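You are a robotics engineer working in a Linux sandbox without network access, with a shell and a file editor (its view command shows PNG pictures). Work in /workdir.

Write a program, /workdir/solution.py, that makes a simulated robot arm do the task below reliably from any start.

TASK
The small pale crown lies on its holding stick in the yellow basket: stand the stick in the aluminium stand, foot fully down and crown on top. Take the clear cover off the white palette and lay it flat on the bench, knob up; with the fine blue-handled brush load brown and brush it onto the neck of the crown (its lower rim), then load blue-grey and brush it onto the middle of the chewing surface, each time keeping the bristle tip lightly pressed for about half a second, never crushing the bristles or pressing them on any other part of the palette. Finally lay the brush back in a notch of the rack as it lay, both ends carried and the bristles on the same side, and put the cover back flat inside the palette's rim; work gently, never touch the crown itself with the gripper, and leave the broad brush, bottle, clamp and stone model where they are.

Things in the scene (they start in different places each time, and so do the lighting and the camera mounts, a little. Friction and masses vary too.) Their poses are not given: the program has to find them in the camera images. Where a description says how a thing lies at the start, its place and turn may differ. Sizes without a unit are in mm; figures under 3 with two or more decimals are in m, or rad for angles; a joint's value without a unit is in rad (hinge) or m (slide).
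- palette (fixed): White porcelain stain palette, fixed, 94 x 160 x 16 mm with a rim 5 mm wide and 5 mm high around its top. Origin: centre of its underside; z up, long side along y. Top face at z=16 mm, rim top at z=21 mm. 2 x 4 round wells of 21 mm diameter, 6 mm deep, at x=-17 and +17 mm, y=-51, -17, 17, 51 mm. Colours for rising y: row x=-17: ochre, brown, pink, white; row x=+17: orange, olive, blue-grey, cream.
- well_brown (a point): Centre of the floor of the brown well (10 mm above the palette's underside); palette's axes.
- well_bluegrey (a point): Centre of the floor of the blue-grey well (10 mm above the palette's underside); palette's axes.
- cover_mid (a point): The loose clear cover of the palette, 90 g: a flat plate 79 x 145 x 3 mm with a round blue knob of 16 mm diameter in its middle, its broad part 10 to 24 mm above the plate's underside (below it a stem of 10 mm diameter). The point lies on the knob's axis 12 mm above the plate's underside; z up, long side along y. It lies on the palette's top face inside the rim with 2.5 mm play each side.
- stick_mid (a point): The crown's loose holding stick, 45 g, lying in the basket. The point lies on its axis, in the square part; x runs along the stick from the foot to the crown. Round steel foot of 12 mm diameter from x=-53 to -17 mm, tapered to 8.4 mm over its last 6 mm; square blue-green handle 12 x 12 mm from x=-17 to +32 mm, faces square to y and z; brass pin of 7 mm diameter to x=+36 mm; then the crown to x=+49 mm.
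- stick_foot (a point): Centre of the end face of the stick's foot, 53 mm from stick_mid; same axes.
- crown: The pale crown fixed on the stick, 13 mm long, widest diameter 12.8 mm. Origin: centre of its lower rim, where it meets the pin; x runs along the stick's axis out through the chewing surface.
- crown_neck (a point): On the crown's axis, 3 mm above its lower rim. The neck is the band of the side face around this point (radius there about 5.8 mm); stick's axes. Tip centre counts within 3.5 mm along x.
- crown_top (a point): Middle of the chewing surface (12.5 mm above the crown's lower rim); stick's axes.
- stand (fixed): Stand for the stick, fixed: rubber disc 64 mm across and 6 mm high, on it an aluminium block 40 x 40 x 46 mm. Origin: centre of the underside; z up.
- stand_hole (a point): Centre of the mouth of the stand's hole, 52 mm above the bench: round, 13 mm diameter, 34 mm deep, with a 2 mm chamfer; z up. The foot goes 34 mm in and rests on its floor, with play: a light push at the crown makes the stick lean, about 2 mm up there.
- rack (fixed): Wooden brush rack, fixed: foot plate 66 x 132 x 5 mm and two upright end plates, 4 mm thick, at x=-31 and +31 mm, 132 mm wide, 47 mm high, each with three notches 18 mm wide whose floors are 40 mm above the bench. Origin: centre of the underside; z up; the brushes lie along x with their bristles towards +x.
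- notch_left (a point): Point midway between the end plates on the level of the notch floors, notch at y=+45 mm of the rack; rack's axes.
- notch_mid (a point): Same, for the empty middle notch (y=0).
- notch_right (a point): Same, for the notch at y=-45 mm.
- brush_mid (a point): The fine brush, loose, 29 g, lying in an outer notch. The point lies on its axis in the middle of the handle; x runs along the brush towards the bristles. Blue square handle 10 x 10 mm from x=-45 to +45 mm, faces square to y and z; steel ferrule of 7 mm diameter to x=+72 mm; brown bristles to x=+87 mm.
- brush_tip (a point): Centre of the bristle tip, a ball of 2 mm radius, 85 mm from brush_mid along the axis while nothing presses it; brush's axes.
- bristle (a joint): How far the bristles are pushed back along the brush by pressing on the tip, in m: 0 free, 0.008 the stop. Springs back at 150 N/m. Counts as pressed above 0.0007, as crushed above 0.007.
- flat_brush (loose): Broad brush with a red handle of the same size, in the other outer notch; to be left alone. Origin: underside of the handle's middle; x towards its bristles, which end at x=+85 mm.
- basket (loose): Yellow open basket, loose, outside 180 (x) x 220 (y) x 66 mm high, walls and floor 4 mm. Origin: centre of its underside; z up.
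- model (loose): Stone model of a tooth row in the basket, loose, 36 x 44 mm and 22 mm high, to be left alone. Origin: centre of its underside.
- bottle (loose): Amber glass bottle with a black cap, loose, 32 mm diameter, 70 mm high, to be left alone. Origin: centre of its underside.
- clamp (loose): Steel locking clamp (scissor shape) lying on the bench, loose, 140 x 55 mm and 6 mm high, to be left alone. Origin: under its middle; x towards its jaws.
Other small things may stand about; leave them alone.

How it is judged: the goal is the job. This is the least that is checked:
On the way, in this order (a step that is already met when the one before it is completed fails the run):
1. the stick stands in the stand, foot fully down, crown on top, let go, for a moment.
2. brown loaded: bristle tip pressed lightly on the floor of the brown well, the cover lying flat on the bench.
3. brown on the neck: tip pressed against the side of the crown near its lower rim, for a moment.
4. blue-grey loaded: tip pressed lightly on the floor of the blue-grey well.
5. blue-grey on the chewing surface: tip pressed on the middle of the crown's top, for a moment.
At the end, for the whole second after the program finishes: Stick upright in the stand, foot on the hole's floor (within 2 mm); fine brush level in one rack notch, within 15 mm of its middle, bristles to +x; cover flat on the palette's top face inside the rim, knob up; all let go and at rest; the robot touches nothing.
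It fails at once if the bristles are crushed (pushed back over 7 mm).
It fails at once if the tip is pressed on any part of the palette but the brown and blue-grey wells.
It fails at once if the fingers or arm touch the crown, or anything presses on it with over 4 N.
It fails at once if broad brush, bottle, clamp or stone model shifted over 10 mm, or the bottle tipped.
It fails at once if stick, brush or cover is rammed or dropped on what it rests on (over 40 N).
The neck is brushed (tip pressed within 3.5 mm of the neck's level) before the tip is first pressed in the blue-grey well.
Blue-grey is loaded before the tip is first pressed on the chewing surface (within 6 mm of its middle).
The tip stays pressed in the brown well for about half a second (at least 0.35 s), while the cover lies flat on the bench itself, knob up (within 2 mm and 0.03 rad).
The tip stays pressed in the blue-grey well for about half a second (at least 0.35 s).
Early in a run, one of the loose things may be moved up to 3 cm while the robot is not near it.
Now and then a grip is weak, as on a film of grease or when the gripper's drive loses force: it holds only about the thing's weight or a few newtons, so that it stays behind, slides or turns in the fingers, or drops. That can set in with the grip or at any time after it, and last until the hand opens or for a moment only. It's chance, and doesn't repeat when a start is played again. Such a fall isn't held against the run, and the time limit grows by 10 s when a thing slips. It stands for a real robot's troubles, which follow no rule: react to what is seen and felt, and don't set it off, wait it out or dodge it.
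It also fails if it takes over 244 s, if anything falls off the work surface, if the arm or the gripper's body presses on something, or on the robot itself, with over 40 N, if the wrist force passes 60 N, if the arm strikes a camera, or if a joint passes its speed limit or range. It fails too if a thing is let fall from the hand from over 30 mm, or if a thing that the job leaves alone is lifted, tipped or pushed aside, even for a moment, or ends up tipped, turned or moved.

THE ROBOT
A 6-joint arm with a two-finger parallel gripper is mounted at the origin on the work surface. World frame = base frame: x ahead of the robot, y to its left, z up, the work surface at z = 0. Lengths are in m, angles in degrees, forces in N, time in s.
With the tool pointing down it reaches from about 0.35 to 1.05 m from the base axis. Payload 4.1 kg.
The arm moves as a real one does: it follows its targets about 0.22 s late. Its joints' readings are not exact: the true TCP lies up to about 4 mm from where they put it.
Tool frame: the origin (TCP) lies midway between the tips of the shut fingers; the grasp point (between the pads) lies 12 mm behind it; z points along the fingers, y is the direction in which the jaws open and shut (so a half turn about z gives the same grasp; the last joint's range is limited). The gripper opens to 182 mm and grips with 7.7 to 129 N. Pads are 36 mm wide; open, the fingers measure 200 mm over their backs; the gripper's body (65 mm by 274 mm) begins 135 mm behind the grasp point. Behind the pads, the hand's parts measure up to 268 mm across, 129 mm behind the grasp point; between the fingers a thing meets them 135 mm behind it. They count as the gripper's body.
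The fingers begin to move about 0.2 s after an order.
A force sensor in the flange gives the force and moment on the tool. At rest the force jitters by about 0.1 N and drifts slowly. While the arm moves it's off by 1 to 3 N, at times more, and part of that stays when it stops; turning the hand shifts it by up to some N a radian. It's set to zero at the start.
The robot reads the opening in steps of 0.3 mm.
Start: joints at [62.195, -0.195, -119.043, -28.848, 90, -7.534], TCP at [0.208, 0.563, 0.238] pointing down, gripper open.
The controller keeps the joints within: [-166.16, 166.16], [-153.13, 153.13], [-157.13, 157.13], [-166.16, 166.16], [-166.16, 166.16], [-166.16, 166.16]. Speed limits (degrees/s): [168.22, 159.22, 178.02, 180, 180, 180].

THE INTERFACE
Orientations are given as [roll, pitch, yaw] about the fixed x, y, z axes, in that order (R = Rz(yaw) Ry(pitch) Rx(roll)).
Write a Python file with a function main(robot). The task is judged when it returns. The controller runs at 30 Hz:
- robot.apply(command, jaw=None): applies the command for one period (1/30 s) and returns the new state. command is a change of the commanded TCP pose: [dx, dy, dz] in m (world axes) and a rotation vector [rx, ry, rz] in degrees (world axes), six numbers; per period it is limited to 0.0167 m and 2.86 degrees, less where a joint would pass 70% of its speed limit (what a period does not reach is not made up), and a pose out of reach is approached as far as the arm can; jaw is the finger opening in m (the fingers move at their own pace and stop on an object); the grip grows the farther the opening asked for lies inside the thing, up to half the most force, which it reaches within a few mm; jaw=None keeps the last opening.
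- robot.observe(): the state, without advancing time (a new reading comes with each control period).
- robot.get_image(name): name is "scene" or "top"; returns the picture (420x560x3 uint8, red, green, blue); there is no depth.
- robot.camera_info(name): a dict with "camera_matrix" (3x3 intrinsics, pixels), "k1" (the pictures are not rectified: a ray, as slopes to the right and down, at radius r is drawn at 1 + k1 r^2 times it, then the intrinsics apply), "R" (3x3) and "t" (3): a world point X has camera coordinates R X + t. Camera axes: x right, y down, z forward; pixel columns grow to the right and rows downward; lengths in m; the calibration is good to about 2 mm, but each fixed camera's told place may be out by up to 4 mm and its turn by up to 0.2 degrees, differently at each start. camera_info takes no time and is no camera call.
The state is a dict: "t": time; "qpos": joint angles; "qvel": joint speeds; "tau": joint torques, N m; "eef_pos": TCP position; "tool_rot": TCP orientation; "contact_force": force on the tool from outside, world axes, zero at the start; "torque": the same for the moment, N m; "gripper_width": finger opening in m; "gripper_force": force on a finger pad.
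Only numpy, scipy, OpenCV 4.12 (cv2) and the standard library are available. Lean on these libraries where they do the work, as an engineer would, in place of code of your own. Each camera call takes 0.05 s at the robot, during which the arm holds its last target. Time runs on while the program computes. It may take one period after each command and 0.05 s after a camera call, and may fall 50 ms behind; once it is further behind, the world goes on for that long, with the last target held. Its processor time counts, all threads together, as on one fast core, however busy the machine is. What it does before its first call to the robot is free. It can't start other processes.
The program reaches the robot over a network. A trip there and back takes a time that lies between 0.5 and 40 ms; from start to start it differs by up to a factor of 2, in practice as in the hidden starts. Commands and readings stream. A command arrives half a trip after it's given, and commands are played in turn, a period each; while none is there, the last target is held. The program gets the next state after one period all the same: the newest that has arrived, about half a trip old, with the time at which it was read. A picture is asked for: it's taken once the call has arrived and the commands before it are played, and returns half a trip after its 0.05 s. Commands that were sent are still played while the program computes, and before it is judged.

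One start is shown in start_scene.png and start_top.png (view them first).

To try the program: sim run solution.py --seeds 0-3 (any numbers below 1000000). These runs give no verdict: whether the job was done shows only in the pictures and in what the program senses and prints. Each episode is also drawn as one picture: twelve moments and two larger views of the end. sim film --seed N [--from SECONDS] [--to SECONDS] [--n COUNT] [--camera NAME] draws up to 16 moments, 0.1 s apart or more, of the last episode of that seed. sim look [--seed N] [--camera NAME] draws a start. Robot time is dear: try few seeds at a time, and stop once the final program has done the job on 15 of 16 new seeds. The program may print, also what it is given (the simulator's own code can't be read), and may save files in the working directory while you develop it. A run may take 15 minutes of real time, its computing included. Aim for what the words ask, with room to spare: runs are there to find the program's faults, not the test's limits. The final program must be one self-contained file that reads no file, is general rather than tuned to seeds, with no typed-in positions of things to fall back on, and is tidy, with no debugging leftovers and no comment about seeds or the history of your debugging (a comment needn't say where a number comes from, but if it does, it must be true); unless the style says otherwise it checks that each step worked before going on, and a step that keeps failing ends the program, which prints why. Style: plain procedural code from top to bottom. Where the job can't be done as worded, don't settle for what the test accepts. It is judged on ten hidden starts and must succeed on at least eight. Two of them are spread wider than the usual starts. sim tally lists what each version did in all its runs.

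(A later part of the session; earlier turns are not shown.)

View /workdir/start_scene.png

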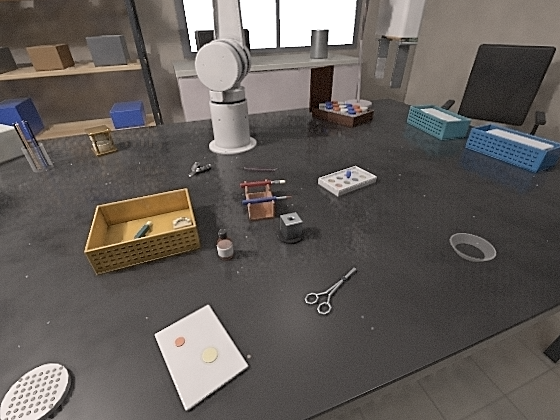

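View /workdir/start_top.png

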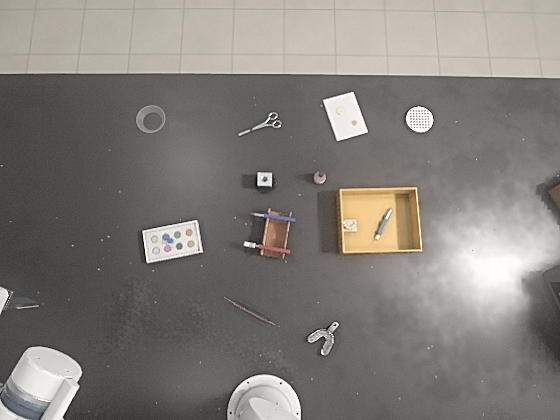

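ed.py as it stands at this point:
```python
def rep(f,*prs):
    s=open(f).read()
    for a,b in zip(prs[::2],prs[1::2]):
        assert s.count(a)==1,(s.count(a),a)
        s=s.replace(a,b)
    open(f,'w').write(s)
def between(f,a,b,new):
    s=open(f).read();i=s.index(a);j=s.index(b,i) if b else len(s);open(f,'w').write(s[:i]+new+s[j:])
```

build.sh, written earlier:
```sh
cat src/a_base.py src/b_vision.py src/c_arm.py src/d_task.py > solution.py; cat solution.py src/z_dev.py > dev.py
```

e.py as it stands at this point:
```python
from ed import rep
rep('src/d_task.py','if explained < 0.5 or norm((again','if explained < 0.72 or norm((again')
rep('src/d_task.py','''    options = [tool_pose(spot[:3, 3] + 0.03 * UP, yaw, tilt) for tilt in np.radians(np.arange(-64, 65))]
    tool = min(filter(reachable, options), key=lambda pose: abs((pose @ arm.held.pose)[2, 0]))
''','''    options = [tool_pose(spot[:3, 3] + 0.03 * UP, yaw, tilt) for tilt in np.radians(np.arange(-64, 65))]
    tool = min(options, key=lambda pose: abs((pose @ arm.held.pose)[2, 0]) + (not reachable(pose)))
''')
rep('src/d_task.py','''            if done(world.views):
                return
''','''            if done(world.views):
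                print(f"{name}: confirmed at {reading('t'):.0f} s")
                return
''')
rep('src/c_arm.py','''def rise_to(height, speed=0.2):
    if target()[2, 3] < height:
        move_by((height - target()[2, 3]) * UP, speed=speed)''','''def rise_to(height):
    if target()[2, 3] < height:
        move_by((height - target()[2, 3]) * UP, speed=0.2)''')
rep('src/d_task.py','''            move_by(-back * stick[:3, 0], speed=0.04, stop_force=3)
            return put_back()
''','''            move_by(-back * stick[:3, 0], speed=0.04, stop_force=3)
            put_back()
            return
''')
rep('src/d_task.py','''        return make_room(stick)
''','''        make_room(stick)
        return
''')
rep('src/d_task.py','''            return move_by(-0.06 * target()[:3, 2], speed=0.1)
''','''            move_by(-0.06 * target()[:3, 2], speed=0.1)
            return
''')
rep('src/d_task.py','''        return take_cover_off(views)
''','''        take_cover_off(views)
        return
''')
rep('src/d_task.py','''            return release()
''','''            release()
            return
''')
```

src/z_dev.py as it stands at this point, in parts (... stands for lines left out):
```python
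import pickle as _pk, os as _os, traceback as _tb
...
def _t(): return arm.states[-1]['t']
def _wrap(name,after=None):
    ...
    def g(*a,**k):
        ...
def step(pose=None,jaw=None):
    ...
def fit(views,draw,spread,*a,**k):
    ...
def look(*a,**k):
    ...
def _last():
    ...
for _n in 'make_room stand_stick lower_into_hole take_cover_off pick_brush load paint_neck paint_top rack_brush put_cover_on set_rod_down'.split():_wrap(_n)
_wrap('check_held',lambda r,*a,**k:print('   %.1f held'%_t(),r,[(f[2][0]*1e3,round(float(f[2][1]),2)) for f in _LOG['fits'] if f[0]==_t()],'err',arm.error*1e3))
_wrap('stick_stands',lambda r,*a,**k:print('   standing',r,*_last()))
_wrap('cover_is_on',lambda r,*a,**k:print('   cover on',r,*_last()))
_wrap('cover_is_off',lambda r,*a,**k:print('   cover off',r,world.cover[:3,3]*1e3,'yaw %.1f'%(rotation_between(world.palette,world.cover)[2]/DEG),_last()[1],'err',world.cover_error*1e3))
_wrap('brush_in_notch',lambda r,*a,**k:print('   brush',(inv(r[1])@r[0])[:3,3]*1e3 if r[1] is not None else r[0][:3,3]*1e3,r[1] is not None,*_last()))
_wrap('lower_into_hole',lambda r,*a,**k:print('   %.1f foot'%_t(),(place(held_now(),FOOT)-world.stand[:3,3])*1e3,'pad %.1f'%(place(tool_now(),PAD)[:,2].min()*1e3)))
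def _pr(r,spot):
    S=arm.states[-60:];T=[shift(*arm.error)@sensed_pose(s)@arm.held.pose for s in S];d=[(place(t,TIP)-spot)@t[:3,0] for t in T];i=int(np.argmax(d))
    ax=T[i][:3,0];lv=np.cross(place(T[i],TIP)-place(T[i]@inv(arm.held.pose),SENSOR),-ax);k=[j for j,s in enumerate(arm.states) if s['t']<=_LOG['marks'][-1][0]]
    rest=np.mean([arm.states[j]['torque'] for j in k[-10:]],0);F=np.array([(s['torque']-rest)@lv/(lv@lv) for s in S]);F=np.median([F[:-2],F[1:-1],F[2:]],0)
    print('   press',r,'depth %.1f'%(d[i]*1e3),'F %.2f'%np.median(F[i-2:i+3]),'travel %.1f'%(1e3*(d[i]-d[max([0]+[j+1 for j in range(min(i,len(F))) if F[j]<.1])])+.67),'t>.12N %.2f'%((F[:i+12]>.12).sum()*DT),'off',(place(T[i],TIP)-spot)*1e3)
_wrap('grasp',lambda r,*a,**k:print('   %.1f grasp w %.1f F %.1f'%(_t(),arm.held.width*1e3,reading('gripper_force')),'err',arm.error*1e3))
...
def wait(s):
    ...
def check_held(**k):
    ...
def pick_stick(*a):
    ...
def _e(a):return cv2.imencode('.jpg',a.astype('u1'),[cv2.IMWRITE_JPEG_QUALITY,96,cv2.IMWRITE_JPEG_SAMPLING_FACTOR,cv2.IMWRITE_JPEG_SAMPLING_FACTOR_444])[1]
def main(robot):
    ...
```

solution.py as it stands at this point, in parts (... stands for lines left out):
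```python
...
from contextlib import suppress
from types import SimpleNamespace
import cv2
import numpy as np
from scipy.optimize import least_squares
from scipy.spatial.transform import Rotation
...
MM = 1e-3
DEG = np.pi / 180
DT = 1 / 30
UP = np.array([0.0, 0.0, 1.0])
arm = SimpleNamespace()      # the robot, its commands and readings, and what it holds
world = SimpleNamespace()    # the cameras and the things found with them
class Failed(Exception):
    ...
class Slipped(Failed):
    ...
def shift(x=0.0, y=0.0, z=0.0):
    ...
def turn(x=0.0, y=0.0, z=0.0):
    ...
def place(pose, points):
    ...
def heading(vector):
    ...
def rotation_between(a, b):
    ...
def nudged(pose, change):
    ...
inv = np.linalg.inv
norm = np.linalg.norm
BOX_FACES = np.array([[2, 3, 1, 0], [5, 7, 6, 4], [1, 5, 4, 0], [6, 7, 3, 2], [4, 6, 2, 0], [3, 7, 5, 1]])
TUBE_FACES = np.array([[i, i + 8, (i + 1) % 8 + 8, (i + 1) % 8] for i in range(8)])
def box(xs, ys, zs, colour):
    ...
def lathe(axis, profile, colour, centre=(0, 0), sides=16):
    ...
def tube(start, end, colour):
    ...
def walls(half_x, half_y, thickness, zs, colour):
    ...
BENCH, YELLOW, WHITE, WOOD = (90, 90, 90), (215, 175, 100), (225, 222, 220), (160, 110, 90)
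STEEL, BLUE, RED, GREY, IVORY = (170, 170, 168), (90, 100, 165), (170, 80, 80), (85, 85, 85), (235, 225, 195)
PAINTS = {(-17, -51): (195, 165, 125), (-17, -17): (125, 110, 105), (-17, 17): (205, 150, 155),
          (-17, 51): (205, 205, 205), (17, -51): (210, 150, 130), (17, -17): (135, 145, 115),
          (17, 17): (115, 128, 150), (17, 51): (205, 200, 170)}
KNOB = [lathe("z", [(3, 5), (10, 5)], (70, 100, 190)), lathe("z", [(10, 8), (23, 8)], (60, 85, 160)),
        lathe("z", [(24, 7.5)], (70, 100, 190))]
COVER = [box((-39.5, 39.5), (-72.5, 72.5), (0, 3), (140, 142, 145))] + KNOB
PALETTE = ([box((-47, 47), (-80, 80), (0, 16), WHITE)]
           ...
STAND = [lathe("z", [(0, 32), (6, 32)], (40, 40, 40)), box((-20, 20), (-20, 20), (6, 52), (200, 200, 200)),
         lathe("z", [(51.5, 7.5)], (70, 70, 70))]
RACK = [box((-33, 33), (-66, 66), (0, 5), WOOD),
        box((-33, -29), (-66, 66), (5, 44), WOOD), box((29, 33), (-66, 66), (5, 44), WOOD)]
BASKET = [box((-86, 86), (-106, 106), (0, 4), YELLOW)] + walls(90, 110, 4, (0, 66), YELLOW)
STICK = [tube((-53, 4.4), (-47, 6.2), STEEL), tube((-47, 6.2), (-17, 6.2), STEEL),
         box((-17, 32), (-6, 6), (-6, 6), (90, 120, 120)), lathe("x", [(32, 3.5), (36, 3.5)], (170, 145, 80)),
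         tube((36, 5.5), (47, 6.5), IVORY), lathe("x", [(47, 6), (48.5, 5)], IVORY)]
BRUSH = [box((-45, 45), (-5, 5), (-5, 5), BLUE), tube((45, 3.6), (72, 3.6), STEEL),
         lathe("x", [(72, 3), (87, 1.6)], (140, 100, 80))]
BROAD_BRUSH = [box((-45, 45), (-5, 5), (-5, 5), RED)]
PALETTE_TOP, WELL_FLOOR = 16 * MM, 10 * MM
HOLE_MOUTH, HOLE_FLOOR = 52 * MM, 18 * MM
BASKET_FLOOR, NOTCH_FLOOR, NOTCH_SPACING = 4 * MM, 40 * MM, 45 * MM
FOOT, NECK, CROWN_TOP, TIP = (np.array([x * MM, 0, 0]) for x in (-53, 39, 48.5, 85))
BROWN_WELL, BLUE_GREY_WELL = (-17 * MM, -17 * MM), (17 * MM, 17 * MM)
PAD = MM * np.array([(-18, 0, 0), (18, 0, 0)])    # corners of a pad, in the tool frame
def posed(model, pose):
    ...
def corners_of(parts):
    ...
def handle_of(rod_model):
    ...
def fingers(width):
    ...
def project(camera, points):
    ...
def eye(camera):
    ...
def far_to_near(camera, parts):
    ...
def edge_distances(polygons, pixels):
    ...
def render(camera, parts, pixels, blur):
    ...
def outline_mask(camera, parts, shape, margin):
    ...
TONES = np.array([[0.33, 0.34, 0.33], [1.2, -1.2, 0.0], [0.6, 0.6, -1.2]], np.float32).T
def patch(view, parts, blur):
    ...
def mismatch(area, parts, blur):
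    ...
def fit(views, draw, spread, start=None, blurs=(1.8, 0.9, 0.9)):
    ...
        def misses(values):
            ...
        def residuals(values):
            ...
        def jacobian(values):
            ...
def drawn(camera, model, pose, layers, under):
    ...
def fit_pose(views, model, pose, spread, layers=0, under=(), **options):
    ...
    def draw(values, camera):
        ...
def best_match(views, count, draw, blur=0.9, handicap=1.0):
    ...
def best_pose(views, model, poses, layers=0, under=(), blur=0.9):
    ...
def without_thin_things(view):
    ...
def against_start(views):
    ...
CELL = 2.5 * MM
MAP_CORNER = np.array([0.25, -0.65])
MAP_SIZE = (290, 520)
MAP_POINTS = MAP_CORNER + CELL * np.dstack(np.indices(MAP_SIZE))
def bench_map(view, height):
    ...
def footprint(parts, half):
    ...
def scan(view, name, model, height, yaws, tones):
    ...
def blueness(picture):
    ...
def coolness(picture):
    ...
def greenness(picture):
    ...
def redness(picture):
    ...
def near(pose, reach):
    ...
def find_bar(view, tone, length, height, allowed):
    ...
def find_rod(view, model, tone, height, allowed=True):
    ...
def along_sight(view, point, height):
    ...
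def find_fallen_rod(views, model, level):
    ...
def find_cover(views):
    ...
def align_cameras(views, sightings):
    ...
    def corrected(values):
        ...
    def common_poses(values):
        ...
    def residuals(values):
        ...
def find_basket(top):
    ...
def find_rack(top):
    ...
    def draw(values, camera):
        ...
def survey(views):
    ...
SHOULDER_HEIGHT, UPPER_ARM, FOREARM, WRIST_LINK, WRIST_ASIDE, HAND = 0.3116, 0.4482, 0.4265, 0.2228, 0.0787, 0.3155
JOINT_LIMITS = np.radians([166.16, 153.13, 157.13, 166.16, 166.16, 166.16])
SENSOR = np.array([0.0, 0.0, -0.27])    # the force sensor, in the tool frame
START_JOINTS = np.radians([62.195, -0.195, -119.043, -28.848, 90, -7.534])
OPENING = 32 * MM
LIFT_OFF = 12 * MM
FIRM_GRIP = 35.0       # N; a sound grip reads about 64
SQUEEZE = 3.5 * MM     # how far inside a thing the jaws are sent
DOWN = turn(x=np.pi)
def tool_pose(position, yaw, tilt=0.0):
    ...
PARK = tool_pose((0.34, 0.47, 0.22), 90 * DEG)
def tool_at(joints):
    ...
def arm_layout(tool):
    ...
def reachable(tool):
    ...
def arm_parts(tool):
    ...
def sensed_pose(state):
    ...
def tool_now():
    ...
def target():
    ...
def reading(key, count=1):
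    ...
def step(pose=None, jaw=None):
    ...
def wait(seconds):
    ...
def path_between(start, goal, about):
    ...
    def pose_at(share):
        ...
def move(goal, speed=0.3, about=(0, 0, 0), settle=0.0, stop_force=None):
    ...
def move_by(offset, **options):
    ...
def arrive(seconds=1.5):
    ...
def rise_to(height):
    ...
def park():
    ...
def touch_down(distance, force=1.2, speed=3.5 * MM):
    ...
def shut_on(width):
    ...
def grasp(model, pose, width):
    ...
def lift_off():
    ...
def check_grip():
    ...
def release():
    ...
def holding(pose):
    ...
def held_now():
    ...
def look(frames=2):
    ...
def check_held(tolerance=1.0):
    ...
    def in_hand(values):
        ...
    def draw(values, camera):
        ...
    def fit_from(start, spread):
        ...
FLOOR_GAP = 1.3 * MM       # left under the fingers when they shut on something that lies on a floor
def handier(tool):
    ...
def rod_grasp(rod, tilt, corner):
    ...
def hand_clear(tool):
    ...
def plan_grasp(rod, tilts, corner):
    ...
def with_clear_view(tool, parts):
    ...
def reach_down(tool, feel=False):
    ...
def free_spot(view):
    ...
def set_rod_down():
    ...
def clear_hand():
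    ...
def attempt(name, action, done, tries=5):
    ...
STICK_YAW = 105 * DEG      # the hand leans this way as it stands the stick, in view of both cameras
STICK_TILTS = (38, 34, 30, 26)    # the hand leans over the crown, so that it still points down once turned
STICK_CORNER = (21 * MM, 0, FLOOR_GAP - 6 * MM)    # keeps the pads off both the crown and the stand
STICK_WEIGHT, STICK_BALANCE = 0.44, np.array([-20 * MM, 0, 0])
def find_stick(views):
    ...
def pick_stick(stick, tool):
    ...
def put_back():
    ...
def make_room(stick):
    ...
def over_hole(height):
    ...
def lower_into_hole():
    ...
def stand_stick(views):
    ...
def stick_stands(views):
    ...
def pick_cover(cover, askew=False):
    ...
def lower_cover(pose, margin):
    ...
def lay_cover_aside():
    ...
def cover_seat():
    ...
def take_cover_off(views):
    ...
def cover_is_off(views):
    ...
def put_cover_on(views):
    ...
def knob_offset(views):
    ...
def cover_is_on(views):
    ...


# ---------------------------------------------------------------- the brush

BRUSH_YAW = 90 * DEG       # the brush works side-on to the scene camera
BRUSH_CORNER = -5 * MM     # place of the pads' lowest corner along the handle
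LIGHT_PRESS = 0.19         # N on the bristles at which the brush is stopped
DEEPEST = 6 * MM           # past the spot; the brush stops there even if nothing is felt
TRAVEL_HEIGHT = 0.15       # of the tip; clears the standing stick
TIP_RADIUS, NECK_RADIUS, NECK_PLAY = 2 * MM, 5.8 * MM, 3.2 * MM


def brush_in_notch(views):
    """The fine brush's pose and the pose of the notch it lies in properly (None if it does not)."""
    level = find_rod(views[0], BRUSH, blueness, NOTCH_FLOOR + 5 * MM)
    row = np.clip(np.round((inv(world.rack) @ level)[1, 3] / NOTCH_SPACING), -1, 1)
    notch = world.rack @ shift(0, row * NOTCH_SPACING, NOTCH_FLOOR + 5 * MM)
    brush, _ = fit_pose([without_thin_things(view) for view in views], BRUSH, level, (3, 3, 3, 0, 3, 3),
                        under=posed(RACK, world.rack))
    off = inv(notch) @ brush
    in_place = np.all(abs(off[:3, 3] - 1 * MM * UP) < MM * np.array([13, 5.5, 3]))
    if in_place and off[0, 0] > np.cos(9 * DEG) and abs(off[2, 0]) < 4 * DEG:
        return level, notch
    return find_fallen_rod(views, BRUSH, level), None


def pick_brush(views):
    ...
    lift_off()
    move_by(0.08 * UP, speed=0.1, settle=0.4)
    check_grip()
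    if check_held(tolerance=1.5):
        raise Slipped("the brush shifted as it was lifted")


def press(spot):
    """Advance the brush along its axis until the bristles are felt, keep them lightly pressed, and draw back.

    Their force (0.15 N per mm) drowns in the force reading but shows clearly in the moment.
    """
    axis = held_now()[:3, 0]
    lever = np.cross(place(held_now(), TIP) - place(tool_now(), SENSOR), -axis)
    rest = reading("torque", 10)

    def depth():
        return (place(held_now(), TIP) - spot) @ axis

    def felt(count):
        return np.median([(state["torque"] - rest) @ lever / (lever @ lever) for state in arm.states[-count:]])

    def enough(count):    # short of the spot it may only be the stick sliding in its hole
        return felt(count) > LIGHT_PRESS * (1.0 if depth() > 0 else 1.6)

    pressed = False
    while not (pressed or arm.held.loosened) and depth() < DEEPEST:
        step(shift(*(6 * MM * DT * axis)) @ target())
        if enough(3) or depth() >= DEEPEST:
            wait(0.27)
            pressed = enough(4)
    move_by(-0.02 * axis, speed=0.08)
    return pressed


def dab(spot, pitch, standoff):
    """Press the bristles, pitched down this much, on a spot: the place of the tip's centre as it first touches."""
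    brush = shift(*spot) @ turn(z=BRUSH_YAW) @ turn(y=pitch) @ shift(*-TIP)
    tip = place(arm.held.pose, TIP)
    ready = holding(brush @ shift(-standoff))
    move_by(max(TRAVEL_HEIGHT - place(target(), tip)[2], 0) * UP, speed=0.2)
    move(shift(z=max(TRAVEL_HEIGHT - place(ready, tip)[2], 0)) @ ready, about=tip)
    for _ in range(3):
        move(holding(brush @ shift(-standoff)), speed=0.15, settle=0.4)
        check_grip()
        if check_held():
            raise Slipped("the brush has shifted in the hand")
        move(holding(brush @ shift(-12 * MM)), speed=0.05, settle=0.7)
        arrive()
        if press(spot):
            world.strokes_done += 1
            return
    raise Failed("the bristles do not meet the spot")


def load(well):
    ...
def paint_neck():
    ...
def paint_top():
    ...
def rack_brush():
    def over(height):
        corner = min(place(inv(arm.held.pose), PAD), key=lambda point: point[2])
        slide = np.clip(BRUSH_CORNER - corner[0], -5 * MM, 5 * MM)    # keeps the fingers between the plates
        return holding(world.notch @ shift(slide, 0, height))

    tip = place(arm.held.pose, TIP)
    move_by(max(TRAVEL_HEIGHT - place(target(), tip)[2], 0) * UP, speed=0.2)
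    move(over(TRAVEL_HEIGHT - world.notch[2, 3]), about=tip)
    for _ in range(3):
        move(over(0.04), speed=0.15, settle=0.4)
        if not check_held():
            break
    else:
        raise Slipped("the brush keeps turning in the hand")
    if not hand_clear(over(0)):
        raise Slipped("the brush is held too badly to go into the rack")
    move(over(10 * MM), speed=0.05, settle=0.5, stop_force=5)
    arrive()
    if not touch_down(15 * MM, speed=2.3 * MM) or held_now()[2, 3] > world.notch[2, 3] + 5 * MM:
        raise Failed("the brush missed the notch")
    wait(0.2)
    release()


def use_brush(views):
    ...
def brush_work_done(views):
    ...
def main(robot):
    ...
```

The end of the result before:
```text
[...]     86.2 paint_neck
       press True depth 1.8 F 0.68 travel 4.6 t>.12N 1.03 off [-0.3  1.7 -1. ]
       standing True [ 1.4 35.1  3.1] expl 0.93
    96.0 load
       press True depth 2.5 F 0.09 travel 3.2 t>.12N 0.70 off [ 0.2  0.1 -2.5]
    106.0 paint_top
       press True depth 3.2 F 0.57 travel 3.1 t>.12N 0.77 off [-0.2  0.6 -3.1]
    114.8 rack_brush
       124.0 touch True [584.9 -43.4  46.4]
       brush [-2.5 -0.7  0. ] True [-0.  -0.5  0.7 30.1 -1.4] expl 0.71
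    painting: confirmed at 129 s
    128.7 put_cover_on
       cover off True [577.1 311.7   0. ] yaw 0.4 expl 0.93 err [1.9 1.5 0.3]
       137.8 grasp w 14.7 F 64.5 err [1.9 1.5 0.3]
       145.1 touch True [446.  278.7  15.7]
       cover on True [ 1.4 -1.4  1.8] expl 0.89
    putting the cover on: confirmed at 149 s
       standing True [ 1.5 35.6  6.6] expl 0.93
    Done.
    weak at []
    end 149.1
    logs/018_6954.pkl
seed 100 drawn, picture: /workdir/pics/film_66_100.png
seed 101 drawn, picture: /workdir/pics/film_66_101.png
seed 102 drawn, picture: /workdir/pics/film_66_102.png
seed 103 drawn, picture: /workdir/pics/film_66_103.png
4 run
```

```bash
cd /workdir && python3 t8.py 018 019 020 021; cat t8.py | head -40
```

View /workdir/pics/film_66_102.png

```text
import sys
from solution import *
from tv import loadlog
from plot import plot
np.set_printoptions(precision=2,suppress=True)
ims=[]
for tag in sys.argv[1:]:
    G=loadlog(tag);S=G['steps'];row=[]
    for t in [t for t,n in G['marks'] if n=='press']:
        i=max(j for j,s in enumerate(S) if s['t']<=t+1e-3);M=S[i-10:i+200];T=[sensed_pose(s) for s in M]
        H=G['held'][[k for k,h in enumerate(G['held']) if G['looks'][h[0]][0]<t][-1]][2]
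        ax=(T[10]@H)[:3,0];tip=np.array([place(x@H,TIP) for x in T]);d=(tip-tip[10])@ax*1e3;e=int(np.argmax(d<np.maximum.accumulate(d)-.4))-1
        lv=np.cross(tip[10]-place(T[10],SENSOR),-ax);tq=np.array([s['torque'] for s in M]);F=(tq-tq[:10].mean(0))@lv/(lv@lv);fa=-np.array([s['contact_force'] for s in M])@ax;fa-=fa[10:50].mean()
        x=d[:e]-d[e-1];im=np.full((200,230,3),255,'u1')
        for v in range(-10,1):cv2.line(im,(220+v*20,0),(220+v*20,200),(225,)*3)
        for v in range(0,8):cv2.line(im,(0,170-v*22),(230,170-v*22),(225,)*3)
        for a,b in zip(x,np.convolve(fa,np.ones(5)/5,'same')):cv2.circle(im,(int(220+a*20),int(170-b*22/.15)),1,(255,150,150),-1)
        for a,b in zip(x,F):cv2.circle(im,(int(220+a*20),int(170-b*22/.15)),2,(0,0,255),-1)
        cv2.putText(im,tag,(2,12),0,.45,(0,0,0));row.append(im)
    row+=[np.zeros((200,230,3),'u1')]*4;ims.append(np.hstack(row[:4]))
ims+=[ims[0]*0]*(len(ims)%2);cv2.imwrite('/tmp/a.png',np.vstack([np.hstack(ims[i:i+2]) for i in range(0,len(ims),2)]))
```

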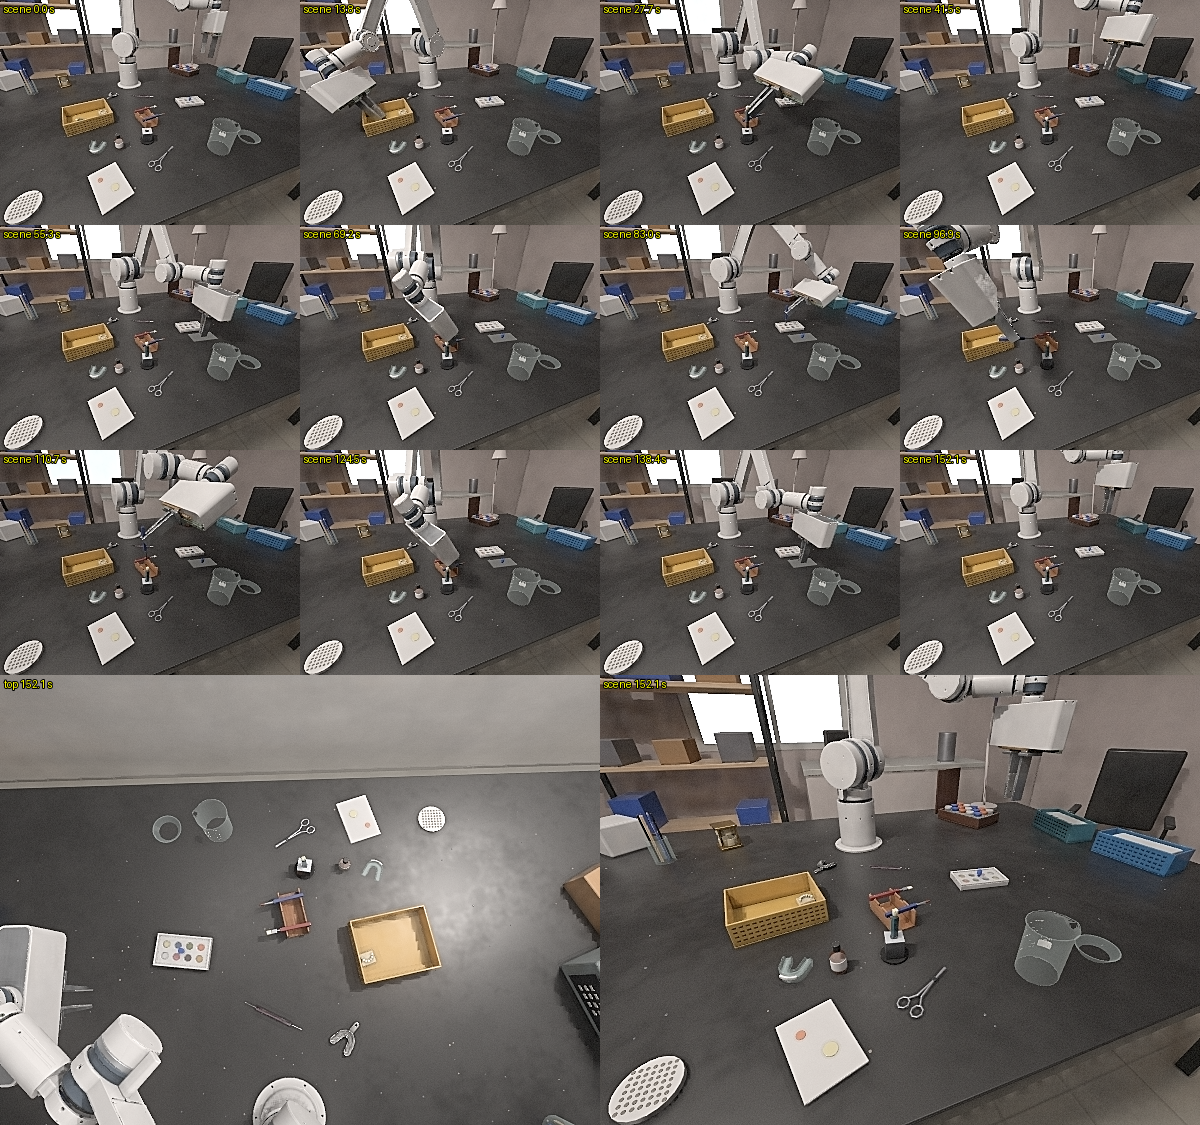

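View /tmp/a.png

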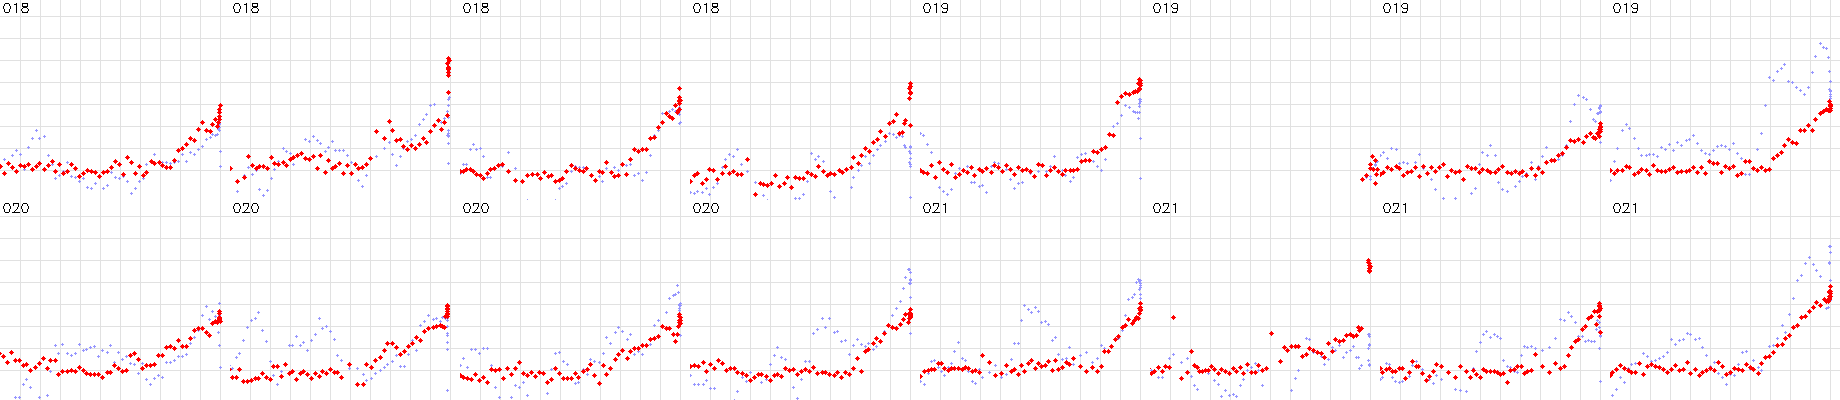

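```bash
cd /workdir && cat > e.py <<'EOF'
from ed import rep
rep('src/d_task.py','DEEPEST = 6 * MM           # past the spot; the brush stops there even if nothing is felt\n','DEEPEST = MM * np.array([6, 7.5, 9])    # how far past the spot the brush may go, try by try, while nothing is felt\n')
rep('src/d_task.py','def press(spot):','def press(spot, deepest):')
rep('src/d_task.py','and depth() < DEEPEST:','and depth() < deepest:')
rep('src/d_task.py','or depth() >= DEEPEST:','or depth() >= deepest:')
rep('src/d_task.py','''    for _ in range(3):
        move(holding(brush @ shift(-standoff))''','''    for deepest in DEEPEST:
        move(holding(brush @ shift(-standoff))''')
rep('src/d_task.py','if press(spot):','if press(spot, deepest):')
rep('src/d_task.py','np.array([13, 5.5, 3])','np.array([13, 5.5, 3.8])')
rep('src/z_dev.py','def _pr(r,spot):','def _pr(r,spot,deepest):')
EOF
python3 e.py && sh build.sh && sed -n 1,545p solution.py
```

```text
"""Stain a dental crown: stand the stick, uncover the palette, paint twice, tidy up.

Things are found by fitting drawn models to the two camera pictures, and the last
millimetres of every approach are made by touch. Poses are 4x4 matrices, in metres.
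"""
from contextlib import suppress
from types import SimpleNamespace

import cv2
import numpy as np
from scipy.optimize import least_squares
from scipy.spatial.transform import Rotation

cv2.setNumThreads(1)

MM = 1e-3
DEG = np.pi / 180
DT = 1 / 30
UP = np.array([0.0, 0.0, 1.0])


arm = SimpleNamespace()      # the robot, its commands and readings, and what it holds
world = SimpleNamespace()    # the cameras and the things found with them


class Failed(Exception):
    """A step did not work."""


class Slipped(Failed):
    """The thing in the hand is no longer held as it should be."""


# ---------------------------------------------------------------- geometry

def shift(x=0.0, y=0.0, z=0.0):
    pose = np.eye(4)
    pose[:3, 3] = x, y, z
    return pose


def turn(x=0.0, y=0.0, z=0.0):
    pose = np.eye(4)
    pose[:3, :3] = cv2.Rodrigues(np.array([x, y, z], float))[0]
    return pose


def place(pose, points):
    return np.asarray(points) @ pose[:3, :3].T + pose[:3, 3]


def heading(vector):
    return np.arctan2(vector[1], vector[0])


def rotation_between(a, b):
    """Rotation vector, in world axes, that turns pose a into pose b."""
    return Rotation.from_matrix(b[:3, :3] @ a[:3, :3].T).as_rotvec()


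def nudged(pose, change):
    """The pose moved along and turned about its own axes."""
    return pose @ shift(*change[:3]) @ turn(*change[3:])


inv = np.linalg.inv
norm = np.linalg.norm


# ---------------------------------------------------------------- models
# A model is a list of convex parts (faces, corners, colour), given here in mm.
# Each listed face is shaded on its own; a part without faces has one shade all over.

BOX_FACES = np.array([[2, 3, 1, 0], [5, 7, 6, 4], [1, 5, 4, 0], [6, 7, 3, 2], [4, 6, 2, 0], [3, 7, 5, 1]])
TUBE_FACES = np.array([[i, i + 8, (i + 1) % 8 + 8, (i + 1) % 8] for i in range(8)])


def box(xs, ys, zs, colour):
    return BOX_FACES, MM * np.array([(x, y, z) for x in xs for y in ys for z in zs], float), colour


def lathe(axis, profile, colour, centre=(0, 0), sides=16):
    """Round part along x or z; the profile lists (place on the axis, radius)."""
    angles = np.arange(sides) * 2 * np.pi / sides
    points = np.array([(centre[0] + r * np.cos(a), centre[1] + r * np.sin(a), h)
                       for h, r in profile for a in angles])
    return None, MM * (points if axis == "z" else points[:, [2, 0, 1]]), colour


def tube(start, end, colour):
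    """Round part along x, between two (x, radius), whose shade changes round its side."""
    return TUBE_FACES, lathe("x", (start, end), colour, sides=8)[1], colour


def walls(half_x, half_y, thickness, zs, colour):
    x, y = half_x - thickness, half_y - thickness
    return [box((-half_x, -x), (-half_y, half_y), zs, colour), box((x, half_x), (-half_y, half_y), zs, colour),
            box((-x, x), (-half_y, -y), zs, colour), box((-x, x), (y, half_y), zs, colour)]


BENCH, YELLOW, WHITE, WOOD = (90, 90, 90), (215, 175, 100), (225, 222, 220), (160, 110, 90)
STEEL, BLUE, RED, GREY, IVORY = (170, 170, 168), (90, 100, 165), (170, 80, 80), (85, 85, 85), (235, 225, 195)
PAINTS = {(-17, -51): (195, 165, 125), (-17, -17): (125, 110, 105), (-17, 17): (205, 150, 155),
          (-17, 51): (205, 205, 205), (17, -51): (210, 150, 130), (17, -17): (135, 145, 115),
          (17, 17): (115, 128, 150), (17, 51): (205, 200, 170)}

KNOB = [lathe("z", [(3, 5), (10, 5)], (70, 100, 190)), lathe("z", [(10, 8), (23, 8)], (60, 85, 160)),
        lathe("z", [(24, 7.5)], (70, 100, 190))]
COVER = [box((-39.5, 39.5), (-72.5, 72.5), (0, 3), (140, 142, 145))] + KNOB
PALETTE = ([box((-47, 47), (-80, 80), (0, 16), WHITE)]
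           + [lathe("z", [(15, 10)], colour, at) for at, colour in PAINTS.items()]
           + walls(47, 80, 5, (16, 21), WHITE))
STAND = [lathe("z", [(0, 32), (6, 32)], (40, 40, 40)), box((-20, 20), (-20, 20), (6, 52), (200, 200, 200)),
         lathe("z", [(51.5, 7.5)], (70, 70, 70))]
RACK = [box((-33, 33), (-66, 66), (0, 5), WOOD),
        box((-33, -29), (-66, 66), (5, 44), WOOD), box((29, 33), (-66, 66), (5, 44), WOOD)]
BASKET = [box((-86, 86), (-106, 106), (0, 4), YELLOW)] + walls(90, 110, 4, (0, 66), YELLOW)
STICK = [tube((-53, 4.4), (-47, 6.2), STEEL), tube((-47, 6.2), (-17, 6.2), STEEL),
         box((-17, 32), (-6, 6), (-6, 6), (90, 120, 120)), lathe("x", [(32, 3.5), (36, 3.5)], (170, 145, 80)),
         tube((36, 5.5), (47, 6.5), IVORY), lathe("x", [(47, 6), (48.5, 5)], IVORY)]
BRUSH = [box((-45, 45), (-5, 5), (-5, 5), BLUE), tube((45, 3.6), (72, 3.6), STEEL),
         lathe("x", [(72, 3), (87, 1.6)], (140, 100, 80))]
BROAD_BRUSH = [box((-45, 45), (-5, 5), (-5, 5), RED)]

PALETTE_TOP, WELL_FLOOR = 16 * MM, 10 * MM
HOLE_MOUTH, HOLE_FLOOR = 52 * MM, 18 * MM
BASKET_FLOOR, NOTCH_FLOOR, NOTCH_SPACING = 4 * MM, 40 * MM, 45 * MM
FOOT, NECK, CROWN_TOP, TIP = (np.array([x * MM, 0, 0]) for x in (-53, 39, 48.5, 85))
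BROWN_WELL, BLUE_GREY_WELL = (-17 * MM, -17 * MM), (17 * MM, 17 * MM)
PAD = MM * np.array([(-18, 0, 0), (18, 0, 0)])    # corners of a pad, in the tool frame


def posed(model, pose):
    return [(faces, place(pose, points), colour) for faces, points, colour in model]


def corners_of(parts):
    return np.vstack([points for _, points, _ in parts])


def handle_of(rod_model):
    return next(points for faces, points, _ in rod_model if faces is BOX_FACES)


def fingers(width):
    """The two tapering fingers at this opening, in the tool frame."""
    parts = []
    for side in (-1, 1):
        faces, points, colour = box((-17.3, 17.3), sorted((0, side)), (-130, 0), GREY)
        points[:, 1] = points[:, 1] * np.where(points[:, 2] < 0, 15, 7.5) + side * width / 2
        parts.append((faces, points, colour))
    return parts


# ---------------------------------------------------------------- vision

def project(camera, points):
    local = points @ camera["R"].T + camera["t"]
    slopes = local[..., :2] / local[..., 2:]
    slopes = slopes * (1 + camera["k1"] * (slopes ** 2).sum(-1, keepdims=True))
    matrix = camera["camera_matrix"]
    return slopes * np.diag(matrix)[:2] + matrix[:2, 2]


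def eye(camera):
    return -camera["R"].T @ camera["t"]


def far_to_near(camera, parts):
    return sorted(parts, key=lambda part: -norm(part[1].mean(0) - eye(camera)))


def edge_distances(polygons, pixels):
    """Signed distance of each pixel from each edge of the polygons, positive inside."""
    along = np.roll(polygons, -1, -2) - polygons
    normals = along[..., ::-1] * (-1, 1) / (norm(along, axis=-1, keepdims=True) + 1e-9)
    lines = np.concatenate([normals, -(normals * polygons).sum(-1, keepdims=True)], -1)
    return lines.astype(np.float32) @ pixels


def render(camera, parts, pixels, blur):
    """Share of each pixel that each face covers, the faces' usual colours, and the share left bare."""
    shares, colours = [], []
    bare = np.ones(pixels.shape[1], np.float32)
    steepness = np.float32(0.85 / blur)
    for faces, points, colour in reversed(parts):
        corners = project(camera, points)
        if faces is not None:
            quads = corners[faces]
            a, b = quads[:, 2] - quads[:, 0], quads[:, 3] - quads[:, 1]
            seen = a[:, 0] * b[:, 1] > a[:, 1] * b[:, 0]
            inside = np.tanh(steepness * edge_distances(quads[seen], pixels))
            cover = np.zeros((len(faces), len(bare)), np.float32)
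            cover[seen] = np.maximum(inside[:, 0] + inside[:, 2], 0) * np.maximum(inside[:, 1] + inside[:, 3], 0) / 4
        else:
            hull = corners[cv2.convexHull(corners.astype(np.float32), returnPoints=False)[:, 0]]
            cover = 0.5 + 0.5 * np.tanh(steepness * edge_distances(hull, pixels).min(0, keepdims=True))
        shares.append(cover * bare)
        colours += [colour] * len(cover)
        bare = bare * np.maximum(1 - cover.sum(0), 0)
    return np.vstack(shares), np.array(colours, np.float32), bare


def outline_mask(camera, parts, shape, margin):
    mask = np.zeros(shape[:2], np.uint8)
    for _, points, _ in parts:
        corners = np.round(16 * project(camera, points)).astype(np.int32)
        cv2.fillConvexPoly(mask, cv2.convexHull(corners), 1, shift=4)
    return cv2.dilate(mask, cv2.getStructuringElement(cv2.MORPH_ELLIPSE, (2 * margin + 1,) * 2)) > 0


# Brightness and two colour differences; colour weighs more, as shadows and glare change it less.
TONES = np.array([[0.33, 0.34, 0.33], [1.2, -1.2, 0.0], [0.6, 0.6, -1.2]], np.float32).T


def patch(view, parts, blur):
    """The pixels of a view on and around the parts, leaving out those that are hidden."""
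    mask = outline_mask(view["camera"], parts, view["image"].shape, int(2 + 1.5 * blur))
    if view.get("hidden") is not None:
        mask &= ~view["hidden"]
    rows, columns = np.nonzero(mask)
    every = 1 + len(rows) // 3000
    rows, columns = rows[::every], columns[::every]
    if len(rows) < 30:
        return None
    smooth = np.sqrt(blur ** 2 - 0.3)
    seen = cv2.GaussianBlur(view["image"], (0, 0), smooth)[rows, columns] @ TONES
    behind = np.zeros_like(seen)
    if view.get("behind") is not None:
        behind = cv2.GaussianBlur(view["behind"], (0, 0), smooth)[rows, columns] @ TONES
    trends = np.array([np.ones(len(rows)), (rows - rows.mean()) / 20, (columns - columns.mean()) / 20,
                       behind[:, 0] / 100], np.float32)
    return {"camera": view["camera"], "pixels": np.array([columns, rows, np.ones(len(rows))], np.float32),
            "seen": seen, "behind": behind, "trends": trends, "weights": np.ones(len(rows), np.float32)}


def mismatch(area, parts, blur):
    """Picture minus drawing, with the faces' colours and the background's shading fitted freely."""
    shares, colours, bare = render(area["camera"], parts, area["pixels"], blur)
    rest = area["seen"] - bare[:, None] * area["behind"] - shares.T @ (colours @ TONES)
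    design = np.vstack([shares, bare * area["trends"]]).astype(float)
    weighted = design * area["weights"] ** 2
    stiffness = np.r_[np.ones(len(shares)), np.full(4, 1e-3)]
    normal, right = weighted @ design.T, weighted @ rest
    tint = np.c_[np.linalg.solve(normal + np.diag(0.1 * stiffness), right[:, :1]),
                 np.linalg.solve(normal + np.diag(1.0 * stiffness), right[:, 1:])]
    return rest - design.T @ tint, (tint[:len(shares)] * np.sqrt([0.1, 1.0, 1.0])).ravel()


def fit(views, draw, spread, start=None, blurs=(1.8, 0.9, 0.9)):
    """Parameters for which draw(parameters, camera) matches the views best, given their spread about zero.

    draw returns the parts to be measured and all the parts to be drawn, farthest first.
    Also returns the share of the pictures' structure that the drawing explains.
    """
    spread = np.asarray(spread, float)
    scaled = np.zeros(len(spread)) if start is None else start / spread
    explained = 0.0
    for blur in blurs:
        areas = [patch(view, draw(scaled * spread, view["camera"])[0], blur) for view in views]
        areas = [area for area in areas if area]
        if not areas:
            return scaled * spread, 0.0

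        def misses(values):
            return [mismatch(area, draw(values * spread, area["camera"])[1], blur) for area in areas]

        def residuals(values):
            terms = [np.r_[(miss * area["weights"][:, None]).ravel(), tint]
                     for area, (miss, tint) in zip(areas, misses(values))]
            return np.r_[np.concatenate(terms) / (22 * blur), values]

        def jacobian(values):
            here = residuals(values)
            return np.array([residuals(values + step) - here for step in 0.02 * np.eye(len(values))]).T / 0.02

        if blur < 1:
            for area, (miss, _) in zip(areas, misses(scaled)):
                area["weights"] = 1 / np.sqrt(1 + (miss ** 2).sum(1) / 20 ** 2)
        offset = scaled
        scaled = offset + least_squares(lambda d: residuals(offset + d), 0 * offset, lambda d: jacobian(offset + d),
                                        max_nfev=7, ftol=2e-3).x
    left = sum((miss ** 2).sum() for miss, _ in misses(scaled))
    total = sum(np.var(area["seen"] - area["behind"], axis=0).sum() * len(area["seen"]) for area in areas)
    explained = 1 - left / total
    return scaled * spread, explained


def drawn(camera, model, pose, layers, under):
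    """The posed model, and the order of drawing: what is under it, its first layers as listed, then far to near."""
    parts = posed(model, pose)
    return parts, list(under) + parts[:layers] + far_to_near(camera, parts[layers:])


def fit_pose(views, model, pose, spread, layers=0, under=(), **options):
    """Refine a pose; spread is its uncertainty along and about its own axes (mm and degrees, 0 if known)."""
    spread = np.array(spread) * np.repeat([MM, DEG], 3)
    free = np.eye(6)[:, spread > 0]

    def draw(values, camera):
        return drawn(camera, model, nudged(pose, free @ values), layers, under)

    values, explained = fit(views, draw, spread[spread > 0], **options)
    return nudged(pose, free @ values), explained


def best_match(views, count, draw, blur=0.9, handicap=1.0):
    """Which of draw(0 .. count - 1, camera) suits the views best, all judged on the same pixels."""
    costs = np.zeros(count)
    for view in views:
        drawings = [draw(i, view["camera"]) for i in range(count)]
        area = patch(view, sum((measured for measured, _ in drawings), []), blur)
        for i, (_, parts) in enumerate(drawings if area else []):
            miss, tint = mismatch(area, parts, blur)
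            costs[i] += (miss ** 2).sum() + 3 * (tint ** 2).sum()
    costs[1:] *= handicap
    return int(np.argmin(costs))


def best_pose(views, model, poses, layers=0, under=(), blur=0.9):
    return poses[best_match(views, len(poses), lambda i, camera: drawn(camera, model, poses[i], layers, under), blur)]


def without_thin_things(view):
    """The view, with a background from which rods and knobs are filtered out."""
    return dict(view, behind=cv2.medianBlur(view["image"].astype(np.uint8), 15).astype(np.float32))


def against_start(views):
    """The views, with the first pictures as their background."""
    return [dict(view, behind=first) for view, first in zip(views, world.first)]


CELL = 2.5 * MM
MAP_CORNER = np.array([0.25, -0.65])
MAP_SIZE = (290, 520)
MAP_POINTS = MAP_CORNER + CELL * np.dstack(np.indices(MAP_SIZE))


def bench_map(view, height):
    """The picture redrawn on a level grid at that height: rows along x, columns along y."""
    points = np.dstack([MAP_POINTS, np.full(MAP_SIZE, height)])
    return cv2.remap(view["image"], project(view["camera"], points).astype(np.float32), None, cv2.INTER_LINEAR,
                     borderMode=cv2.BORDER_REPLICATE)


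def footprint(parts, half):
    """The parts on the bare bench seen straight from above, on the grid of the bench map."""
    size = 2 * half + 1
    picture = np.full((3 * size, 3 * size, 3), BENCH, np.uint8)
    for _, points, colour in parts:
        corners = np.round(16 * (3 * (points[:, 1::-1] / CELL + half) + 1)).astype(np.int32)
        cv2.fillConvexPoly(picture, cv2.convexHull(corners), colour, shift=4)
    return cv2.resize(picture, (size, size), interpolation=cv2.INTER_AREA).astype(np.float32)


def scan(view, name, model, height, yaws, tones):
    """Rough pose on the bench at which the model looks most like the picture."""
    mix = TONES * np.float32(tones)
    picture = bench_map(view, height) @ mix
    half = int(norm(corners_of(model)[:, :2], axis=1).max() / CELL) + 2
    best, pose = 0.55, None
    for yaw in np.radians(yaws):
        parts = posed(model, turn(z=yaw))
        corners = corners_of(parts)[:, :2] / CELL + half
        first, last = np.maximum(corners.min(0).astype(int) - 2, 0), corners.max(0).astype(int) + 4
        template = footprint(parts, half)[first[0]:last[0], first[1]:last[1]] @ mix
        _, likeness, _, (column, row) = cv2.minMaxLoc(cv2.matchTemplate(picture, template, cv2.TM_CCOEFF_NORMED))
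        if likeness > best:
            best, pose = likeness, shift(*(MAP_CORNER + CELL * (half - first + (row, column)))) @ turn(z=yaw)
    if pose is None:
        raise Failed(f"the {name} is not to be seen")
    return pose


def blueness(picture):
    return np.clip(picture[..., 2] - picture[..., :2].max(-1), 0, 30)


def coolness(picture):
    """Sets the blue-green handle off against the yellow basket."""
    return 0.6 * np.clip(picture[..., 1] - picture[..., 0], -25, 40)


def greenness(picture):
    return np.clip(picture[..., 1] - picture[..., 0], 0, 40) - np.clip(picture[..., 2] - picture[..., 1] - 12, 0, 40)


def redness(picture):
    return np.clip(picture[..., 0] - 2 * picture[..., 1] + picture[..., 2], 0, 80)


def near(pose, reach):
    """The cells of the bench map within reach of a pose."""
    return norm(MAP_POINTS - pose[:2, 3], axis=2) < reach


def find_bar(view, tone, length, height, allowed):
    """Rough pose of the narrow bar of this length that stands out most in this tone."""
    picture = tone(bench_map(view, height))
    half = int(length / 2 / CELL) + 8
    rows, columns = CELL * np.mgrid[-half:half + 1, -half:half + 1]
    best, pose = 7.0, None
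    for yaw in np.radians(np.arange(0, 180, 7.5)):
        along, across = rows * np.cos(yaw) + columns * np.sin(yaw), columns * np.cos(yaw) - rows * np.sin(yaw)
        strips = [(abs(along) < length / 2) & (abs(across - side) < 3.5 * MM) for side in (0, -13 * MM, 13 * MM)]
        bar, left, right = (cv2.filter2D(picture, -1, strip.astype(np.float32) / strip.sum()) for strip in strips)
        ridge = (bar - np.maximum(left, right)) * allowed
        if ridge.max() > best:
            best = ridge.max()
            pose = shift(*MAP_POINTS.reshape(-1, 2)[ridge.argmax()], height) @ turn(z=yaw)
    if pose is None:
        raise Failed("no handle of that colour is to be seen")
    return pose


def find_rod(view, model, tone, height, allowed=True):
    """Pose of the stick or a brush, taken to lie level with its axis at this height."""
    handle = handle_of(model)[:, 0]
    bar = find_bar(view, tone, np.ptp(handle), height, allowed)
    views = [without_thin_things(view)]
    poses = [fit_pose(views, model, bar @ turn(z=yaw) @ shift(-handle.mean()), (5, 3, 0, 0, 0, 6))[0]
             for yaw in (0, np.pi)]
    return best_pose(views, model, poses)


def along_sight(view, point, height):
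    """The point at this height that the camera sees in line with the given one."""
    centre = eye(view["camera"])
    return centre + (point - centre) * (height - centre[2]) / (point[2] - centre[2])


def find_fallen_rod(views, model, level):
    """Height and slope of a rod that looks, from above, as if it lay at the pose `level`."""
    half = handle_of(model)[:, 2].max()
    poses = []
    for height in half + MM * np.array([0, 8, 16, 24, 32, 40, 48]):
        for slope in np.radians([0, -15, 15, -30, 30]):
            ends = [along_sight(views[0], place(level, (x, 0, 0)), height - x * np.tan(slope)) for x in (-0.04, 0.04)]
            pose = shift(*np.mean(ends, 0)) @ turn(z=heading(ends[1] - ends[0])) @ turn(y=slope)
            if corners_of(posed(model, pose))[:, 2].min() > -4 * MM:
                poses.append(pose)
    views = against_start(views)
    pose, _ = fit_pose(views, model, best_pose(views, model, poses, blur=1.4), (3, 2, 3, 0, 5, 3), blurs=(0.9, 0.9))
    if pose[2, 3] < half + 2.5 * MM:
        return shift(*pose[:2, 3], half) @ turn(z=heading(pose[:, 0]))
    return pose


def find_cover(views):
    """Pose of the cover, wherever it lies. On the palette only its knob shows."""
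    picture = cv2.GaussianBlur(bench_map(views[0], 30 * MM), (0, 0), 1)
    blue = picture[..., 2] - picture[..., :2].max(-1)
    ring = cv2.circle(np.zeros((15, 15), np.uint8), (7, 7), 7, 1)
    blob = blue - np.maximum(cv2.dilate(blue, ring), 0)
    if blob.max() < 10:
        raise Failed("the cover's knob is not to be seen")
    knob = np.r_[MAP_POINTS.reshape(-1, 2)[blob.argmax()], 30 * MM]
    yaw = heading(world.palette[:, 0])
    poses = [shift(*along_sight(views[0], knob, height + 20 * MM)) @ shift(z=-20 * MM) @ turn(z=yaw)
             for height in MM * np.arange(0, 25, 8)]
    under = posed(PALETTE, world.palette)
    plain = [without_thin_things(view) for view in views]
    cover, _ = fit_pose(plain, KNOB, best_pose(plain, KNOB, poses, 3, under), (3, 3, 4, 0, 0, 0), 3, under)
    if cover[2, 3] > 5 * MM:
        return cover
    poses = [shift(*cover[:2, 3]) @ turn(z=yaw + change) for change in np.radians(np.arange(-90, 90, 7.5))]
    return fit_pose(views, COVER, best_pose(views[:1], COVER, poses, 4, under, 1.4), (3, 3, 0, 0, 0, 4), 4, under)[0]


def align_cameras(views, sightings):
    """Correct the cameras, within their tolerances, until both put each thing in the same place.

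    A sighting is (points on the thing, its pose as each camera has it, precision in pixels).
    """
    def corrected(values):
        cameras = []
        for view, change in zip(views, values[:12].reshape(2, 6)):
            rotation = view["camera"]["R"] @ turn(*(0.1 * DEG * change[3:]))[:3, :3]
            position = eye(view["camera"]) + 2.3 * MM * change[:3]
            cameras.append(dict(view["camera"], R=rotation, t=-rotation @ position))
        return cameras

    def common_poses(values):
        return [poses[0] @ shift(x * MM, y * MM) @ turn(z=yaw * DEG)
                for (_, poses, _), (x, y, yaw) in zip(sightings, values[12:].reshape(-1, 3))]

    def residuals(values):
        terms, cameras = [values[:12]], corrected(values)
        for (points, poses, precision), common in zip(sightings, common_poses(values)):
            for view, camera, pose in zip(views, cameras, poses):
                miss = project(camera, place(common, points)) - project(view["camera"], place(pose, points))
                terms.append(miss.ravel() / precision)
        return np.concatenate(terms)

    values = least_squares(residuals, np.zeros(12 + 3 * len(sightings)), loss="soft_l1", f_scale=2).x
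    return corrected(values), common_poses(values)


def find_basket(top):
    rough = scan(top, "basket", BASKET, 50 * MM, range(0, 180, 10), (0.3, 1, 1))
    return fit_pose([top], BASKET, rough, (8, 8, 0, 0, 0, 6), 1)[0]


def find_rack(top):
    """The rack's pose, and a model of it with the two brushes as they lie in it."""
    brush = find_rod(top, BRUSH, blueness, 45 * MM)
    broad = find_rod(top, BROAD_BRUSH, redness, 45 * MM, near(brush, 0.11))
    rough = shift(*(brush[:2, 3] + broad[:2, 3]) / 2) @ turn(z=heading(brush[:, 0]))
    loaded = RACK + posed(BRUSH, inv(rough) @ brush) + posed(BROAD_BRUSH, inv(rough) @ broad)
    brushes = posed(loaded[len(RACK):], rough)

    def draw(values, camera):
        parts = posed(RACK, rough @ shift(*values[:2]) @ turn(z=values[2]))
        return parts, parts[:1] + far_to_near(camera, parts[1:]) + brushes

    values, _ = fit([top], draw, (6 * MM, 4 * MM, 3 * DEG))
    rack = rough @ shift(*values[:2]) @ turn(z=values[2])
    return rack, RACK + posed(brushes, inv(rack))


def survey(views):
    """Find the fixed things and the basket, and align the cameras on them."""
    top, scene = views
    covered = PALETTE + posed(KNOB, shift(z=PALETTE_TOP))
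    palette = scan(top, "palette", covered, PALETTE_TOP, range(0, 360, 10), (1, 2, 2))
    stand = scan(top, "stand", STAND, HOLE_MOUTH, range(0, 90, 15), (1, 1, 1))
    rack, loaded_rack = find_rack(top)
    sightings = []
    for model, layers, rough, (x, y, z), precision in (
            (covered, 9, palette, (40, 70, 16), 0.3), (STAND, 3, stand, (10, 10, 52), 0.3),
            (loaded_rack, 1, rack, (30, 50, 40), 0.5), (BASKET, 1, find_basket(top), (80, 100, 50), 1.2)):
        from_above, _ = fit_pose([top], model, rough, (5, 5, 0, 0, 0, 6), layers)
        from_front, _ = fit_pose([scene], model, from_above, (8, 8, 0, 0, 0, 2), layers, blurs=(2.5, 1.4, 0.9))
        points = MM * np.array([(x, y, z), (x, -y, z), (-x, y, z), (-x, -y, z)])
        sightings.append((points, (from_above, from_front), precision))
    world.cameras, (world.palette, world.stand, world.rack, world.basket) = align_cameras(views, sightings)
    for view, camera in zip(views, world.cameras):
        view["camera"] = camera


# ---------------------------------------------------------------- the arm

SHOULDER_HEIGHT, UPPER_ARM, FOREARM, WRIST_LINK, WRIST_ASIDE, HAND = 0.3116, 0.4482, 0.4265, 0.2228, 0.0787, 0.3155
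JOINT_LIMITS = np.radians([166.16, 153.13, 157.13, 166.16, 166.16, 166.16])
```

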